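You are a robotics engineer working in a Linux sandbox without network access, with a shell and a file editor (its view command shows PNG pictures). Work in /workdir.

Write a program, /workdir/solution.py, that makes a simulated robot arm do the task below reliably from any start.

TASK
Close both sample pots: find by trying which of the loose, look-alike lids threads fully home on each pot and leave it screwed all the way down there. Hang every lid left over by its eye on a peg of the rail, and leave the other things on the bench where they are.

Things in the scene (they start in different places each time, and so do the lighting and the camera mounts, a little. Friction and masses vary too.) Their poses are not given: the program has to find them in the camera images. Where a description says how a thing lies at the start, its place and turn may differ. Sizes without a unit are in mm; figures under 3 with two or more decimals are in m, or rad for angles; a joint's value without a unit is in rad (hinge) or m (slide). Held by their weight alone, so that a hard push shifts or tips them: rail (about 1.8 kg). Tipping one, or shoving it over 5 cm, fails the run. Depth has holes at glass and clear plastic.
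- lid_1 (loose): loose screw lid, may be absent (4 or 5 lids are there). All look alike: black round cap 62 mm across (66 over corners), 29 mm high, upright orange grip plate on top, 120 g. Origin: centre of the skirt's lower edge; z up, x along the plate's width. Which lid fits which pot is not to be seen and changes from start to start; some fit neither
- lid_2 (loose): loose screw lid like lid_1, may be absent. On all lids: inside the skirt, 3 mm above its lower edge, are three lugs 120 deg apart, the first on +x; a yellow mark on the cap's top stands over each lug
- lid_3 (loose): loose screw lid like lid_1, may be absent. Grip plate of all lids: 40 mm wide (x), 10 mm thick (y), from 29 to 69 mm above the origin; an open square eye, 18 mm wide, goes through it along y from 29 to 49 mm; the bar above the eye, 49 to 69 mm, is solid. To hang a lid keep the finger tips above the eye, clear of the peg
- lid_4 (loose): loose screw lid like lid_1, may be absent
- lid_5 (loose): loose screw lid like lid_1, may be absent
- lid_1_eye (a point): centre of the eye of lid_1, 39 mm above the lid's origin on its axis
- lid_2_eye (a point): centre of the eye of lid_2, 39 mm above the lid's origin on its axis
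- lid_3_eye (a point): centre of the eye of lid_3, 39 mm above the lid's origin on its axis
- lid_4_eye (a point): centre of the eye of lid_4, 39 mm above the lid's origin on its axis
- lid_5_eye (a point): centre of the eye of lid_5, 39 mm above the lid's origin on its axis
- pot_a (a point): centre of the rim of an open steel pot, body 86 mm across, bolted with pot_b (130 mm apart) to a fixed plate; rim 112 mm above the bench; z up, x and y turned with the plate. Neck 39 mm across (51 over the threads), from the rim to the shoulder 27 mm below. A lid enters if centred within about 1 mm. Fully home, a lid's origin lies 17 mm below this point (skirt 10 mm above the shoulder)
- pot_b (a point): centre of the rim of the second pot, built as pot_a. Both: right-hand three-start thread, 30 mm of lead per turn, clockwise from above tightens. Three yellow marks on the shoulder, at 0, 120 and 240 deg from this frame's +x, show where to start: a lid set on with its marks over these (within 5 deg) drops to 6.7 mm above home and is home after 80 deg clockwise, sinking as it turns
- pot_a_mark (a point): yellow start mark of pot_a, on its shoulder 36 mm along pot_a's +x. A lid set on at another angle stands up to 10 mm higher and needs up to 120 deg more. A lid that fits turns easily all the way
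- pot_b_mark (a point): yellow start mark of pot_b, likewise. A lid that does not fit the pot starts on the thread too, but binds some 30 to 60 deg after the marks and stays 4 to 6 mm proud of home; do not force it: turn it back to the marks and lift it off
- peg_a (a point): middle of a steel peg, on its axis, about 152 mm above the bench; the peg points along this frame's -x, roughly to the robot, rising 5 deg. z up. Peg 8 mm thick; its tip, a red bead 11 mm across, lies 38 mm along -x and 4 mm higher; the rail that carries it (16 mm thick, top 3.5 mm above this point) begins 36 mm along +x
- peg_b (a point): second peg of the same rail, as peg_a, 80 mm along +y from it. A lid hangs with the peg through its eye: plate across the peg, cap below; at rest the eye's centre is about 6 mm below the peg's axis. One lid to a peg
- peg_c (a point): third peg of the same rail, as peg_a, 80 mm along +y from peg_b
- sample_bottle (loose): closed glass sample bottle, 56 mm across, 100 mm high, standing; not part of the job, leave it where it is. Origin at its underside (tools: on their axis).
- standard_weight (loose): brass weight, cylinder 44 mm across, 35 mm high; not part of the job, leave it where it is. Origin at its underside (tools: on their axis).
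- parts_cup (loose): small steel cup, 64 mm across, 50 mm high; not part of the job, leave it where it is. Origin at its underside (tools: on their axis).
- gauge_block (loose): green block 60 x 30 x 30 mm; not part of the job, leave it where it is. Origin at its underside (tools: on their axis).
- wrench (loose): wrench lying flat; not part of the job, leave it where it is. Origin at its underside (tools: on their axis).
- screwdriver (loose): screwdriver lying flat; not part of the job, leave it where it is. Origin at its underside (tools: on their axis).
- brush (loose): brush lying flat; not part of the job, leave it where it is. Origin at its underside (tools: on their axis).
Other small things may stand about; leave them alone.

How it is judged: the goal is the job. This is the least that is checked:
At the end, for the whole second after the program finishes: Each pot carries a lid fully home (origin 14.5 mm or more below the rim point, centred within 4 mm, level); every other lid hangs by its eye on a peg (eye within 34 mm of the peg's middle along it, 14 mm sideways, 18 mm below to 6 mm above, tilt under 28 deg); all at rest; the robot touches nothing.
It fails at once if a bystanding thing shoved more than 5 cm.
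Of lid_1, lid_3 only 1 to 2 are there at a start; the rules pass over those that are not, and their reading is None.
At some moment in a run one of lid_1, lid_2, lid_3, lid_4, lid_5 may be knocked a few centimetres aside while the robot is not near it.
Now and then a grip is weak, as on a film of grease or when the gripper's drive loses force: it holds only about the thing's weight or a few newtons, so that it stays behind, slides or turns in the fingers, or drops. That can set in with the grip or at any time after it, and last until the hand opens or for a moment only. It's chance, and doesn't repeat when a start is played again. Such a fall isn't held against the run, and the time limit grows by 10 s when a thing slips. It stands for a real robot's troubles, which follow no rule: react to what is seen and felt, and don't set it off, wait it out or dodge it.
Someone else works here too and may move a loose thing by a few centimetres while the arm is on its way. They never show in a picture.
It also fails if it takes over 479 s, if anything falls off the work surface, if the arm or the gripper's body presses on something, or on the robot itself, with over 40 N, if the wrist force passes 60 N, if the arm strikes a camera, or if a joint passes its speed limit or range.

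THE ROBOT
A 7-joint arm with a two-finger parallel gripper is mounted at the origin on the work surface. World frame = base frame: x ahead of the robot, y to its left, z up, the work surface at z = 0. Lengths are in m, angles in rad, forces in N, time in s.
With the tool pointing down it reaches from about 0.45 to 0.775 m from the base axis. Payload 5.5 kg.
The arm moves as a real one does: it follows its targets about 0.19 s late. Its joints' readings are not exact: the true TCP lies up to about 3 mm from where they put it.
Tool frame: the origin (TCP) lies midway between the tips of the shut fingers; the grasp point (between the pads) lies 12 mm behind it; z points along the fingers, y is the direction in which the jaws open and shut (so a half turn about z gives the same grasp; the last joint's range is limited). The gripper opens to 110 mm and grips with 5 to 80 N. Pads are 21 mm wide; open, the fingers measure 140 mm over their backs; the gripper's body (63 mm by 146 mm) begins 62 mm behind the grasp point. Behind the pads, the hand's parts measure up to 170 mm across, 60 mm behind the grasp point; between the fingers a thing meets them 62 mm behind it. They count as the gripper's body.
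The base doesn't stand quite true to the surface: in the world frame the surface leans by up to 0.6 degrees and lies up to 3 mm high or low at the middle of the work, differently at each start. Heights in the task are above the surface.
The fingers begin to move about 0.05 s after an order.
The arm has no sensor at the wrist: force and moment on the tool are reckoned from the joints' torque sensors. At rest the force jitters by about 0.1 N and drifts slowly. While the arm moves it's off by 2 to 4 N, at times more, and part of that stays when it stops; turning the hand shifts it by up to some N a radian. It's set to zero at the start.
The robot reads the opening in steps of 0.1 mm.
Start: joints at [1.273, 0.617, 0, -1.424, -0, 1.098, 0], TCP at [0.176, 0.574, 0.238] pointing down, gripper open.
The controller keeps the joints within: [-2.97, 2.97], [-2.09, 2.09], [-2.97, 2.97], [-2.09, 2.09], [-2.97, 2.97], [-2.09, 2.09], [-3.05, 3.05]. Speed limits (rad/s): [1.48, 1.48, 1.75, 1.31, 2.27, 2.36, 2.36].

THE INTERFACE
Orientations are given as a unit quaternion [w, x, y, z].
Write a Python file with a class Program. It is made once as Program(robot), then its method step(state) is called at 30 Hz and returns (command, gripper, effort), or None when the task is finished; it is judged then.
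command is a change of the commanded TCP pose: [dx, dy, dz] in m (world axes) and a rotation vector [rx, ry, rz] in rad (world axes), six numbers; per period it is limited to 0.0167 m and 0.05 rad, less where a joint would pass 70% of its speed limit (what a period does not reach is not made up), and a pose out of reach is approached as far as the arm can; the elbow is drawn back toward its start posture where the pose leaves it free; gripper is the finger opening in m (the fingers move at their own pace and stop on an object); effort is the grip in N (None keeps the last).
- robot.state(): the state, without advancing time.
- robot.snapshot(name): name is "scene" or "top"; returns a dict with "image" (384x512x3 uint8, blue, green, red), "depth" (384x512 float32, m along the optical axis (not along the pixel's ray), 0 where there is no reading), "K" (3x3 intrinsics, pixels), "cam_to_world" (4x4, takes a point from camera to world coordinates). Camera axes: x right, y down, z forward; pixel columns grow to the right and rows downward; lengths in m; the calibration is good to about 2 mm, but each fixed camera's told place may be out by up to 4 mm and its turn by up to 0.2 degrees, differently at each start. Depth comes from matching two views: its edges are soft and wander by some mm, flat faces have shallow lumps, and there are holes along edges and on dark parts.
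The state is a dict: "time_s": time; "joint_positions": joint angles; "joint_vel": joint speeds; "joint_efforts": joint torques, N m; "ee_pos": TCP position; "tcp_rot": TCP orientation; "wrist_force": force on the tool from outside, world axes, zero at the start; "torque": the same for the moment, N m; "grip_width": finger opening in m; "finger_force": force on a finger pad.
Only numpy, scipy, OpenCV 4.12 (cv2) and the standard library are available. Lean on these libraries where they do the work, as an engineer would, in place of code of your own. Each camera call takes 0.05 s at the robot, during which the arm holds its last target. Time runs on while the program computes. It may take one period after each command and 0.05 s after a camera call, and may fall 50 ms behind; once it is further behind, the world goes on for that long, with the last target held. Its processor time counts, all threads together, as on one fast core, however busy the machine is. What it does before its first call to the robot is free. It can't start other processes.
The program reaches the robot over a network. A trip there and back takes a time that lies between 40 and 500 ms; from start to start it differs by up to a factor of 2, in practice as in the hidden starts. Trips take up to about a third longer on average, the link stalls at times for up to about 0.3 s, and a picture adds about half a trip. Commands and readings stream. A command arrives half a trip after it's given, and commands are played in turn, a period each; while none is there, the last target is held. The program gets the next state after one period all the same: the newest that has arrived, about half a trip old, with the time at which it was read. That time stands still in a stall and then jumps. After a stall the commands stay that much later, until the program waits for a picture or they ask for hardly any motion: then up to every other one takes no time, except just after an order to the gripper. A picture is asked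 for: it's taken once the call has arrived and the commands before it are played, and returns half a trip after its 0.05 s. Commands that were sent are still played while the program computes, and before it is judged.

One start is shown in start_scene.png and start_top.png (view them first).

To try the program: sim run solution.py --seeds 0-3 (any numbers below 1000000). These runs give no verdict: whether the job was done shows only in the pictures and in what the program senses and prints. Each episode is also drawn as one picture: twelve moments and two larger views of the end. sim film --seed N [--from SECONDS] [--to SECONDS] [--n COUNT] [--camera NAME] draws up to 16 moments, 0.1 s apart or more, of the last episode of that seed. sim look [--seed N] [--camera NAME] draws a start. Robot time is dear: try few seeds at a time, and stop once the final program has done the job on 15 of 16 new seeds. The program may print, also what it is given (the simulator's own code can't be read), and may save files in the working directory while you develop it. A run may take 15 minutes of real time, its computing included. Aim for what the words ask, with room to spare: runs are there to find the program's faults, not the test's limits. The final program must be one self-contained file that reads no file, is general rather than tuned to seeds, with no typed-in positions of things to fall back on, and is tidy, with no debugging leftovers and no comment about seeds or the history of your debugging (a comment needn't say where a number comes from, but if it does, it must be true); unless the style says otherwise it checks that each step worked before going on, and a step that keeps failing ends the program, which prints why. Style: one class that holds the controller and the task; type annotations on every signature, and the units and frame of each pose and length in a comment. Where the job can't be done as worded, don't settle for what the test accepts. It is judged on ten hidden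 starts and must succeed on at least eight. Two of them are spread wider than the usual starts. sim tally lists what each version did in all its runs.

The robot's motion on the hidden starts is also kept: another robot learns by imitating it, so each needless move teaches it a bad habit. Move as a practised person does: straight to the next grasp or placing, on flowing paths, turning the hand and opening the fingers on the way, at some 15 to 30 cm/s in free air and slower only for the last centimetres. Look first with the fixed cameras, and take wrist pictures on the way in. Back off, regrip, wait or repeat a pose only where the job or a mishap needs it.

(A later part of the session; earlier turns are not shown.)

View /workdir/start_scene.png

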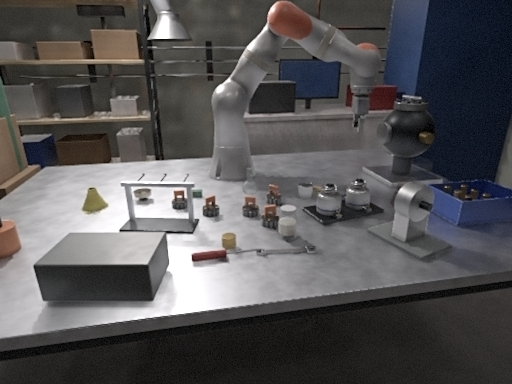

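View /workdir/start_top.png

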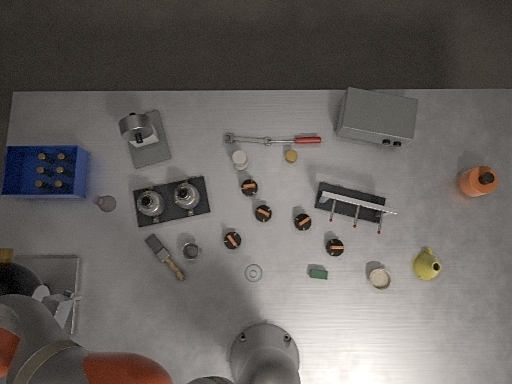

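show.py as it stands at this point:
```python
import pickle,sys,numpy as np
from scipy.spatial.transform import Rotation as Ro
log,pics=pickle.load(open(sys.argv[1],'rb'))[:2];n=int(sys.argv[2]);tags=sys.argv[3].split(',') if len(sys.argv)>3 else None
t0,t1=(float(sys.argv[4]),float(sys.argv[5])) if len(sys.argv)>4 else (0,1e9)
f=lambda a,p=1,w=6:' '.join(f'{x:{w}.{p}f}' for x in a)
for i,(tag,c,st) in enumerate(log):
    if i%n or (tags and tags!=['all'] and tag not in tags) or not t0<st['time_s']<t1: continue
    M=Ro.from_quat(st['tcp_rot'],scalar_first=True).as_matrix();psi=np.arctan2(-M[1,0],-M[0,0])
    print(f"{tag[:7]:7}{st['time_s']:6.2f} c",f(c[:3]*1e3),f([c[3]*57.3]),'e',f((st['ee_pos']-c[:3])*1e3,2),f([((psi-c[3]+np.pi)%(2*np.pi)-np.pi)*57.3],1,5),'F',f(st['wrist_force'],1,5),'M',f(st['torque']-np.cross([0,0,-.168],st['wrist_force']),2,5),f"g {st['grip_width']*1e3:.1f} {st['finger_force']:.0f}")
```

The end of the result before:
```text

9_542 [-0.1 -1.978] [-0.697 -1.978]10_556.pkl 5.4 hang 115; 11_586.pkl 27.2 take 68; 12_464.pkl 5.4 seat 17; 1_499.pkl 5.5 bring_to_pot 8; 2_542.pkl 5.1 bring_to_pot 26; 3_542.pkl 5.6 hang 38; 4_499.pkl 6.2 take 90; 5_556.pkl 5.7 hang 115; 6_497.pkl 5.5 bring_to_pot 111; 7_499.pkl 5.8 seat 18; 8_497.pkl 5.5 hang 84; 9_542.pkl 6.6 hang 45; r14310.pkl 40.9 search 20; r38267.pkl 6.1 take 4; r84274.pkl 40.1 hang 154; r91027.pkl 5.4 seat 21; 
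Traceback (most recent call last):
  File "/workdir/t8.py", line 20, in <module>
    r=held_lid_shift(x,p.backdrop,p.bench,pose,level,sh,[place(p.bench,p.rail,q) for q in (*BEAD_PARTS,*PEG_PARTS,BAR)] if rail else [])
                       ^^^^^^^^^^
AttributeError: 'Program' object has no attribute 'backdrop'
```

```bash
cd /workdir && sed -i 's/p.backdrop/p.first_scene/' t8.py; python3 t8.py 9_542 7_499 8_497 10_556 11_586 12_464 r38267 r14310 r91027 r84274 | grep -v -e top -e found | awk '{printf "%s%s", ($1 ~ /^[0-9]+$/ ? " | " : "\n"), $0}' | sed 's/  */ /g; s/\] 0\.[0-9]*/]/g'; echo; python3 show.py runs/11_586.pkl 3 all 66 69.5 | cut -c1-135;  python3 show.py runs/r14310.pkl 5 all 9.5 22 | cut -c1-135
```

```text

9_542 [-0.1 -1.978] [-0.697 -1.978] | 8 pot [-2.1 -0. ] | 27 pot [0.1 0.7] | 41 rail [-2. -1.] | 51 rail [-1.4 -1. ] | 64 pot [0.1 1.2] | 81 rail [-2.1 1.6] | 97 pot [ 0.7 -3.6]
7_499 [-2.1 1.489] [-2.418 1.489] | 8 pot [3.8 5.4] | 28 rail [3.7 1.9] | 39 pot [-3.8 4.5] | 57 pot [6.2 4.8] | 68 rail [-0.3 2.1] | 86 pot [3.5 4.8]
8_497 [1.3 0.616] [0.9 0.616] | 10 pot [-6.6 0.1] | 33 rail [-0.2 -2.3] | 52 pot [-2.8 0.4] | 71 pot [-0.7 1. ] | 87 rail [-1.1 -0.5] | 100 pot [-0.2 1.2]
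10_556 [0.7 1.718] [0.885 1.718] | 8 pot [-5.5 1.5] | 23 pot [-0.5 2.3] | 41 rail [3.6 3.1] | 51 pot [-2.5 1.6] | 74 pot [-1.1 2. ] | 85 rail [3.1 2.9] | 96 pot [-0.8 2. ] | 116 rail [2.7 1.8]
11_586 [ 0.3 -0.041] [-0.2 -0.041] | 9 pot [-0.8 2. ] | 29 pot [-1.8 3.4] | 40 rail [-2.6 3.5] | 53 pot [-0.2 2.9] | 73 rail [2. 1.7]
12_464 [-1.5 0.111] [-1.008 0.111] | 8 pot [-0.5 0.9] | 29 rail [3. 2.3] | 41 pot [-0.8 0.4] | 61 rail [2.6 1.9] | 73 pot [-0.8 0.3] | 88 pot [-1.1 0.5] | 104 pot [0.6 0.3]
r38267 [-1.7 -2.453] [-1.336 -2.453] | 10 pot [-0. -1.6] | 30 pot [ 2.6 -1.5] | 43 rail [3.1 1.8] | 56 pot [ 2.8 -0.9] | 69 rail [4. 1.7] | 91 pot [ 0.9 -1.4]
r14310 [ 1.4 -0.396] [ 1.261 -0.396] | 9 pot [-2.5 -4.5] | 31 pot [-0.5 -0.1] | 56 pot [-0.4 0.3] | 67 rail [1.5 1.8] | 78 pot [-1.7 1. ] | 101 rail [1.4 2. ]
r91027 [1.1 1.19] [0.602 1.19 ] | 9 pot [-3.6 0.7] | 32 rail [0.3 2.2] | 46 pot [ 1.1 -0.7] | 75 pot [-4. 0.5] | 87 rail [-0.9 1.1] | 100 pot [1.4 0. ]
r84274 [ 0. -0.187] [-0.326 -0.187] | 9 pot [ 0. -0.8] | 39 pot [-1.8 -0.7] | 59 rail [ 1.6 -3.3] | 68 rail [-7.6 5.5] | 84 rail [-5.3 5.3] | 101 rail [-5.2 6. ] | 110 rail [-10.4 6. ] | 120 rail [-18.4 1.3] | 132 rail None 0.01 | 142 rail [-22.6 -0.2] | 149 pot [-13.2 15.2]
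take    66.03 c  637.9  -21.4   23.5  -90.0 e   0.07   0.01  28.46   0.0 F  -4.7  -6.6   0.8 M -0.02 -0.28 -1.44 g 83.9 0
take    66.12 c  637.9  -21.4   18.5  -90.0 e  -0.01   0.03  26.33   0.0 F  -4.2  -6.8   0.2 M  0.08 -0.17 -1.40 g 83.9 0
take    66.23 c  637.9  -21.4   13.6  -90.0 e   0.00   0.00  24.58  -0.0 F  -4.5  -6.4   0.0 M  0.11 -0.12 -1.39 g 83.9 0
take    66.33 c  637.9  -21.4   12.2  -90.0 e   0.01   0.00  20.55  -0.0 F  -3.8  -6.8   0.1 M  0.11 -0.10 -1.36 g 83.9 0
take    66.43 c  637.9  -21.4   12.2  -90.0 e   0.01   0.00  15.40  -0.0 F  -3.4  -7.0   0.5 M  0.10 -0.13 -1.36 g 83.9 0
take    66.53 c  637.9  -21.4   12.2  -90.0 e   0.01   0.01  10.33   0.0 F  -3.8  -6.8   0.9 M  0.04 -0.21 -1.37 g 83.9 0
take    66.63 c  637.9  -21.4   12.2  -90.0 e  -0.02   0.00   5.50  -0.0 F  -2.8  -7.1   0.5 M  0.06 -0.18 -1.31 g 83.9 0
take    66.72 c  637.9  -21.4   12.2  -90.0 e  -0.06   0.01   2.65  -0.0 F  -3.0  -6.8   0.0 M  0.09 -0.14 -1.27 g 83.9 0
take    66.83 c  637.9  -21.4   12.2  -90.0 e  -0.05  -0.00   0.84   0.0 F  -2.9  -6.7   0.3 M  0.09 -0.14 -1.26 g 83.9 0
take    66.93 c  637.7  -21.5   13.8  -90.0 e   0.19   0.08  -1.26  -0.0 F  -2.6  -6.6   0.5 M  0.06 -0.15 -1.21 g 82.4 0
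take    67.03 c  631.8  -23.7   18.0  -90.0 e   6.11   2.22  -5.63  -0.0 F  -3.3  -6.8   3.0 M  0.08 -0.10 -1.19 g 65.5 20
take    67.13 c  620.6  -27.8   18.2  -90.0 e  17.38   6.30  -5.88  -0.0 F  -3.7  -6.8   4.0 M  0.06 -0.08 -1.20 g 65.4 20
take    67.23 c  609.3  -31.9   18.2  -90.0 e  28.65  10.41  -5.92  -0.0 F  -2.3  -6.8   0.5 M  0.07 -0.12 -1.20 g 66.1 4
take    67.33 c  601.1  -34.8   15.6  -90.0 e  36.52  13.32  -2.45   0.0 F  -1.4  -6.4  -0.5 M  0.07 -0.04 -1.18 g 66.1 3
take    67.43 c  600.4  -35.1   13.2  -90.0 e  34.21  12.52   2.27   0.0 F  -0.2  -5.4  -1.7 M  0.13  0.17 -0.98 g 65.4 20
take    67.53 c  600.4  -35.1   13.2  -90.0 e  26.88   9.81   3.85   0.0 F  -0.9  -5.2  -1.9 M  0.15  0.11 -0.93 g 65.4 20
take    67.62 c  600.4  -35.1   13.2  -90.0 e  18.06   6.49   4.43   0.0 F  -1.2  -5.5  -2.1 M  0.22  0.09 -0.89 g 65.4 20
take    67.73 c  600.4  -35.1   13.2  -90.0 e   8.28   2.87   3.44  -0.0 F  -2.0  -5.9  -1.6 M  0.18 -0.10 -0.86 g 65.4 20
take    67.83 c  600.4  -35.1   13.2  -90.0 e   3.25   1.10   1.61  -0.0 F  -1.5  -5.3  -1.1 M  0.06 -0.19 -0.78 g 65.4 20
take    67.92 c  600.4  -35.1   13.8  -90.0 e   2.11   0.56   0.60  -0.0 F   2.9  -2.7  17.6 M  0.10 -0.12 -0.77 g 65.4 20
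take    68.03 c  600.4  -35.1   18.1  -90.0 e   1.69   0.27  -3.70   0.0 F   4.5  -2.4  23.9 M  0.11 -0.11 -0.77 g 65.4 20
take    68.12 c  600.4  -35.1   23.1  -90.0 e   0.36   0.08  -9.56   0.0 F  -1.3  -4.6   0.5 M -0.00 -0.19 -0.73 g 78.1 0
take    68.23 c  600.4  -35.1   29.2  -90.0 e   0.05   0.02 -15.96  -0.0 F  -1.0  -4.6   1.0 M -0.01 -0.17 -0.75 g 83.4 0
take    68.33 c  600.4  -35.1   40.3  -90.0 e  -0.03   0.01 -26.72  -0.0 F  -1.0  -4.6   0.4 M -0.01 -0.15 -0.77 g 83.9 0
take    68.42 c  600.4  -35.1   44.4  -88.3 e  -0.07   0.01 -28.85  -1.7 F  -1.7  -4.7  -0.2 M  0.07 -0.07 -0.85 g 83.9 0
take    68.51 c  600.4  -35.1   47.4  -84.1 e  -0.03   0.01 -28.72  -5.9 F  -1.8  -4.8  -1.1 M  0.18  0.08 -0.86 g 83.9 0
take    68.51 c  600.4  -35.1   51.7  -78.0 e  -0.03   0.01 -33.05 -12.1 F  -1.8  -4.8  -1.1 M  0.18  0.08 -0.86 g 83.9 0
take    68.73 c  600.4  -35.1   57.0  -70.5 e   0.00   0.01 -23.98 -19.5 F  -3.0  -5.3  -0.3 M  0.22  0.08 -1.06 g 83.9 0
take    68.83 c  600.4  -35.1   62.2  -63.1 e   0.15   0.00 -23.18 -26.9 F  -3.0  -5.3   0.7 M  0.14 -0.05 -1.08 g 83.9 0
take    68.93 c  600.4  -35.1   67.5  -55.7 e   0.07   0.07 -25.78 -34.2 F  -2.7  -5.2  -0.5 M  0.18  0.04 -1.04 g 83.9 0
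take    69.03 c  600.4  -35.1   72.7  -48.2 e  -0.02   0.05 -29.22 -40.5 F  -2.9  -5.6  -0.8 M  0.18  0.03 -1.11 g 83.9 0
take    69.12 c  600.4  -35.1   77.9  -40.8 e  -0.07   0.06 -32.26 -45.3 F  -2.7  -5.7  -1.3 M  0.22  0.10 -1.13 g 83.9 0
take    69.22 c  600.4  -35.1   83.2  -33.4 e  -0.12   0.10 -34.06 -48.0 F  -2.7  -6.8  -1.6 M  0.26  0.16 -1.29 g 83.9 0
take    69.33 c  600.4  -35.1   88.2  -26.2 e  -0.15   0.12 -34.66 -48.9 F  -1.4  -7.6  -1.4 M  0.24  0.18 -1.33 g 83.9 0
take    69.43 c  600.4  -35.1   92.0  -20.8 e  -0.19   0.16 -33.09 -46.7 F  -0.8  -6.9  -0.9 M  0.19  0.14 -1.22 g 83.9 0
seat     9.53 c  510.9  274.9  169.3    0.1 e  -0.20  -0.89  11.44   0.0 F  -1.1  -3.3   0.4 M  0.11  0.02  0.12 g 9.9 20
seat     9.69 c  510.9  274.9  169.3    0.1 e  -0.13  -0.31   3.62   0.0 F  -0.8  -2.7   0.0 M  0.05  0.06  0.11 g 9.7 40
seat     9.86 c  510.9  274.9  169.3    0.1 e  -0.08  -0.08   0.69   0.0 F  -0.9  -2.9   0.4 M  0.06  0.04  0.12 g 9.7 40
seat    10.02 c  510.9  274.9  168.9    0.1 e  -0.04  -0.02   0.44   0.0 F  -0.8  -2.9   0.6 M  0.07  0.05  0.12 g 9.7 40
seat    10.19 c  510.9  274.9  168.1    0.1 e  -0.05  -0.02   1.14   0.0 F  -0.9  -2.8   0.6 M  0.08  0.04  0.10 g 9.7 40
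seat    10.36 c  510.9  274.9  167.4    0.1 e  -0.03  -0.01   1.80   0.0 F  -0.8  -2.9   0.6 M  0.08  0.04  0.12 g 9.7 40
seat    10.53 c  510.9  274.9  166.8    0.1 e  -0.03  -0.02   1.76   0.0 F  -0.8  -2.6   0.4 M  0.06  0.05  0.09 g 9.7 40
seat    10.69 c  510.9  274.9  166.1    0.1 e  -0.04  -0.01   1.77   0.0 F  -0.7  -2.5   0.5 M  0.06  0.07  0.10 g 9.7 40
seat    10.85 c  510.9  274.9  165.5    0.1 e  -0.04  -0.00   1.80   0.0 F  -0.8  -2.5   0.6 M  0.06  0.06  0.10 g 9.7 40
seat    11.03 c  510.9  274.9  164.8    0.1 e  -0.04  -0.00   1.78   0.0 F  -0.6  -2.2   0.4 M  0.06  0.07  0.09 g 9.7 40
seat    11.18 c  510.9  274.9  164.1    0.1 e  -0.05  -0.00   1.80   0.0 F  -0.6  -2.3   0.5 M  0.08  0.05  0.09 g 9.7 40
seat    11.36 c  510.9  274.9  163.5    0.1 e  -0.04   0.00   1.79   0.0 F  -0.3  -2.5   0.4 M  0.08  0.07  0.12 g 9.7 40
seat    11.37 c  510.9  274.9  163.4    0.1 e  -0.04  -0.00   1.80   0.0 F  -0.3  -2.6   0.4 M  0.08  0.07  0.14 g 9.7 40
seat    11.69 c  510.9  274.9  163.1    0.1 e   0.00   0.01   1.02   0.0 F   0.1  -3.1   3.3 M  0.10  0.13  0.16 g 9.7 40
seat    11.85 c  510.9  274.9  163.4    0.1 e   0.07   0.04   0.57  -0.0 F   0.1  -3.4   5.6 M  0.09  0.14  0.16 g 9.7 40
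seat    12.03 c  510.5  275.0  163.3    0.1 e   0.48  -0.01   0.46  -0.0 F   0.1  -3.6  10.0 M  0.08  0.21  0.16 g 9.7 40
seat    12.18 c  509.8  275.3  163.3    0.1 e   1.39  -0.29   0.26  -0.0 F  -0.3  -4.4  17.8 M  0.07  0.28  0.15 g 9.7 40
seat    12.36 c  509.5  275.4  163.3    0.1 e   1.55  -0.38   0.30  -0.0 F   0.2  -4.4  13.8 M  0.07  0.26  0.15 g 9.7 40
seat    12.52 c  509.1  275.8  163.3    0.1 e   1.50  -0.55   0.36  -0.0 F   1.8  -4.7  12.3 M  0.05  0.09  0.13 g 9.7 40
seat    12.69 c  508.7  276.0  163.3    0.1 e   1.49  -0.58   0.39  -0.0 F   2.3  -4.0  11.2 M  0.08  0.05  0.12 g 9.7 40
seat    12.85 c  508.4  276.3  163.3    0.1 e   1.44  -0.70   0.42  -0.0 F   2.7  -4.1  10.3 M  0.09  0.03  0.15 g 9.7 40
seat    13.03 c  508.0  276.7  163.2    0.1 e   1.38  -0.81   0.43  -0.0 F   2.5  -3.6   9.7 M  0.11  0.00  0.14 g 9.7 40
seat    13.19 c  507.8  277.2  163.2    0.1 e   1.23  -1.02   0.45  -0.0 F   2.7  -3.5   9.4 M  0.14  0.00  0.14 g 9.7 40
seat    13.35 c  507.7  277.6  163.3    0.1 e   1.07  -1.19   0.42  -0.0 F   2.7  -4.2  10.6 M  0.13 -0.02  0.14 g 9.7 40
seat    13.52 c  507.6  278.3  163.2    0.1 e   0.75  -1.41   0.41  -0.0 F   2.3  -4.3  10.7 M  0.14 -0.04  0.14 g 9.7 40
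seat    13.68 c  507.6  278.8  163.2    0.1 e   0.57  -1.49   0.41  -0.0 F   2.0  -4.7  10.6 M  0.09 -0.05  0.13 g 9.7 40
seat    13.85 c  507.8  279.4  163.2    0.1 e   0.24  -1.58   0.40  -0.0 F   1.4  -5.6  11.1 M  0.03 -0.04  0.10 g 9.7 40
seat    14.03 c  507.8  279.4  163.2    0.1 e   0.15  -1.04   0.39  -0.0 F   1.0  -6.4  11.8 M -0.08 -0.07  0.10 g 9.7 40
seat    14.18 c  507.8  279.4  163.3    0.1 e   0.24  -0.59   0.36  -0.0 F  -0.1  -7.8  13.0 M -0.13 -0.04  0.08 g 9.7 40
seat    14.35 c  508.0  279.2  163.3    0.1 e   0.03  -0.03   0.34  -0.0 F  -0.6  -8.3  13.5 M -0.18 -0.04  0.07 g 9.7 40
seat    14.53 c  508.5  279.2  163.3    0.1 e  -0.51   0.01   0.35  -0.0 F  -0.5  -8.2  12.9 M -0.20 -0.09  0.08 g 9.7 40
seat    14.68 c  509.4  279.2  163.3    0.1 e  -1.32  -0.00   0.36  -0.0 F  -0.6  -8.2  12.6 M -0.19 -0.09  0.07 g 9.7 40
seat    14.86 c  509.8  279.4  163.3    0.1 e  -1.57  -0.33   0.33  -0.0 F  -2.3  -8.0  14.0 M -0.15  0.02  0.07 g 9.7 40
seat    15.02 c  510.2  279.5  163.3    0.1 e  -1.43  -0.41   0.30  -0.0 F  -3.3  -7.6  14.6 M -0.13  0.07  0.11 g 9.7 40
seat    15.18 c  511.0  279.8  163.2    0.1 e  -1.38  -0.61   0.39  -0.0 F  -1.7  -6.8  11.5 M -0.05 -0.02  0.14 g 9.7 40
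seat    15.34 c  511.4  279.9  163.2    0.1 e  -1.47  -0.63   0.39  -0.0 F  -3.2  -7.2  11.7 M -0.08  0.05  0.14 g 9.7 40
seat    15.52 c  511.8  279.8  163.3    0.1 e  -1.53  -0.45   0.33  -0.0 F  -5.5  -7.6  14.1 M -0.13  0.17  0.13 g 9.7 40
seat    15.69 c  511.6  279.7  163.3    0.1 e  -0.75  -0.23   0.27  -0.0 F  -6.1  -9.3  16.0 M -0.26  0.25  0.07 g 9.7 40
seat    15.86 c  511.2  279.1  163.3    0.1 e   0.18   0.38   0.30  -0.0 F  -4.8 -10.0  14.2 M -0.36  0.21  0.06 g 9.7 40
seat    16.02 c  511.6  278.9  163.2    0.1 e   0.19   0.57   0.35  -0.0 F  -3.6 -10.2  12.6 M -0.37  0.20  0.08 g 9.7 40
seat    16.19 c  511.6  278.6  163.2    0.1 e  -0.07   0.56   0.40  -0.0 F  -1.4  -8.7  10.9 M -0.32  0.06  0.10 g 9.7 40
seat    16.36 c  511.6  278.7  163.2    0.1 e   0.01   0.17   0.40  -0.0 F  -1.6  -7.3  11.4 M -0.21  0.08  0.10 g 9.7 40
seat    16.52 c  511.7  278.7  163.1    0.1 e   0.02  -0.02   0.38  -0.0 F  -1.7  -6.6  11.8 M -0.16  0.11  0.10 g 9.7 40
seat    16.69 c  511.7  278.7  163.1    0.1 e   0.09  -0.13   0.38  -0.0 F  -1.6  -6.3  11.6 M -0.13  0.10  0.08 g 9.7 40
seat    16.85 c  511.7  278.7  163.1    0.1 e   0.10  -0.12   0.38  -0.0 F  -1.8  -6.5  12.1 M -0.13  0.10  0.08 g 9.7 40
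seat    17.02 c  511.7  278.7  163.1    0.1 e   0.13  -0.13   0.37  -0.0 F  -2.0  -6.5  12.4 M -0.13  0.12  0.09 g 9.7 40
seat    17.19 c  511.7  278.7  163.1    0.1 e   0.15  -0.12   0.36  -0.0 F  -2.0  -6.5  12.5 M -0.14  0.12  0.09 g 9.7 40
seat    17.36 c  511.7  278.7  163.1    0.1 e   0.15  -0.13   0.36  -0.0 F  -2.0  -6.5  12.5 M -0.13  0.12  0.07 g 9.7 40
seat    17.52 c  511.7  278.7  163.1    0.1 e   0.14  -0.12   0.36  -0.0 F  -2.0  -6.5  12.5 M -0.13  0.12  0.09 g 9.7 40
seat    17.69 c  511.7  278.7  164.7    0.1 e   0.15  -0.12  -1.21  -0.0 F  -2.1  -6.6  12.5 M -0.14  0.12  0.08 g 9.7 40
seat    17.85 c  511.7  278.7  173.0    0.1 e   0.15  -0.12  -9.49  -0.0 F  -2.1  -6.5  12.4 M -0.14  0.12  0.09 g 9.7 40
seat    18.02 c  511.7  278.7  181.3    0.1 e   0.09  -0.17 -17.68  -0.0 F  -0.9  -6.5   4.2 M -0.12  0.07  0.09 g 9.7 40
seat    18.18 c  511.7  278.7  187.8    0.1 e  -0.18  -0.24 -20.64  -0.0 F  -0.4  -3.5  -1.9 M  0.23 -0.04  0.15 g 9.7 40
set_dow 18.36 c  510.1  273.3  194.9   -0.5 e   1.51   5.41 -19.91   0.6 F  -0.5  -3.4  -1.5 M  0.18 -0.03  0.16 g 9.7 40
set_dow 18.52 c  502.5  246.5  201.1   -2.1 e   9.15  32.18 -18.31   2.1 F  -0.5  -3.0  -2.0 M  0.20 -0.09  0.14 g 9.9 20
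set_dow 18.68 c  490.4  203.8  202.7   -4.1 e  20.99  74.05 -14.10   4.1 F  -0.6  -2.2  -2.2 M  0.10 -0.05  0.12 g 9.9 20
set_dow 18.86 c  479.4  165.3  188.5   -6.6 e  28.43  99.83   7.77   5.6 F   0.8  -0.4  -1.3 M -0.04  0.05  0.13 g 9.9 20
set_dow 19.02 c  473.1  143.0  151.1   -9.3 e  26.51  91.35  49.96   6.7 F  -0.0  -1.9  -2.0 M  0.11 -0.04  0.14 g 9.9 20
set_dow 19.19 c  471.1  135.9  107.0  -11.7 e  17.66  58.51  91.31   6.9 F  -0.0  -3.0  -0.8 M  0.24 -0.08  0.11 g 9.9 20
set_dow 19.35 c  470.9  135.4   76.8  -12.5 e   8.92  27.73 101.71   5.3 F   0.0  -2.4   1.4 M  0.15  0.05  0.07 g 9.9 20
set_dow 19.52 c  470.9  135.4   64.5  -12.5 e   3.20   8.42  74.77   2.6 F  -0.7  -3.0  -1.8 M  0.21 -0.09  0.10 g 9.9 20
set_dow 19.68 c  470.9  135.4   59.5  -12.5 e   1.08   2.15  43.25   0.8 F  -2.2  -1.9  -1.5 M  0.08 -0.06  0.01 g 9.9 20
set_dow 19.86 c  470.9  135.4   59.5  -12.5 e   0.20   0.39  16.86   0.2 F  -0.3  -2.7  -2.4 M  0.15 -0.01  0.15 g 9.9 20
set_dow 20.02 c  470.9  135.4   59.5  -12.5 e  -0.00   0.05   5.24   0.0 F  -1.1  -2.6  -1.1 M  0.12  0.01  0.11 g 9.9 20
search  20.18 c  470.9  135.4   60.2  -12.5 e  -0.05  -0.02   0.42   0.0 F  -0.8  -4.5   7.2 M  0.12  0.06  0.15 g 9.9 20
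search  20.35 c  470.9  135.4   62.4  -12.5 e   0.08  -0.01  -2.46  -0.0 F  -0.6  -2.5   0.5 M  0.10  0.02  0.13 g 21.4 0
search  20.52 c  470.9  135.4   70.6  -12.5 e  -0.03   0.00 -11.02   0.0 F  -0.7  -2.6   1.0 M  0.10  0.02  0.14 g 48.9 0
search  20.68 c  470.9  135.4   82.2  -12.6 e  -0.02   0.02 -21.63   0.1 F  -0.8  -2.7   0.4 M  0.12  0.00  0.15 g 49.9 0
search  20.86 c  470.9  134.3  106.5  -14.5 e  -0.05   1.11 -41.33   2.0 F  -0.7  -2.4  -0.3 M  0.12 -0.04  0.11 g 50.1 0
search  21.02 c  471.1  126.9  147.0  -18.2 e  -0.23   8.52 -74.07   5.7 F  -1.1  -2.1  -1.1 M  0.12 -0.09  0.10 g 50.1 0
search  21.19 c  472.7  108.8  187.0  -22.6 e  -1.80  26.36 -98.33   9.3 F  -1.3  -3.3  -0.7 M  0.15 -0.05  0.17 g 50.1 0
search  21.35 c  478.2   79.3  218.6  -27.2 e  -6.94  53.20 -102.69  11.8 F  -1.5  -2.0  -2.3 M  0.10 -0.15  0.11 g 50.1 0
search  21.52 c  488.3   41.8  239.2  -31.5 e -15.98  80.02 -82.82  12.3 F  -1.2  -1.5  -1.0 M  0.07 -0.15  0.12 g 50.1 0
search  21.69 c  499.6    0.2  250.5  -35.4 e -24.36 100.72 -57.28  11.8 F  -1.4  -1.0  -0.4 M  0.02 -0.18  0.09 g 50.1 0
search  21.86 c  506.5  -43.9  254.8  -39.1 e -24.47 113.84 -33.12  11.0 F  -0.8  -1.4   0.7 M  0.06 -0.08  0.12 g 50.1 0
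```

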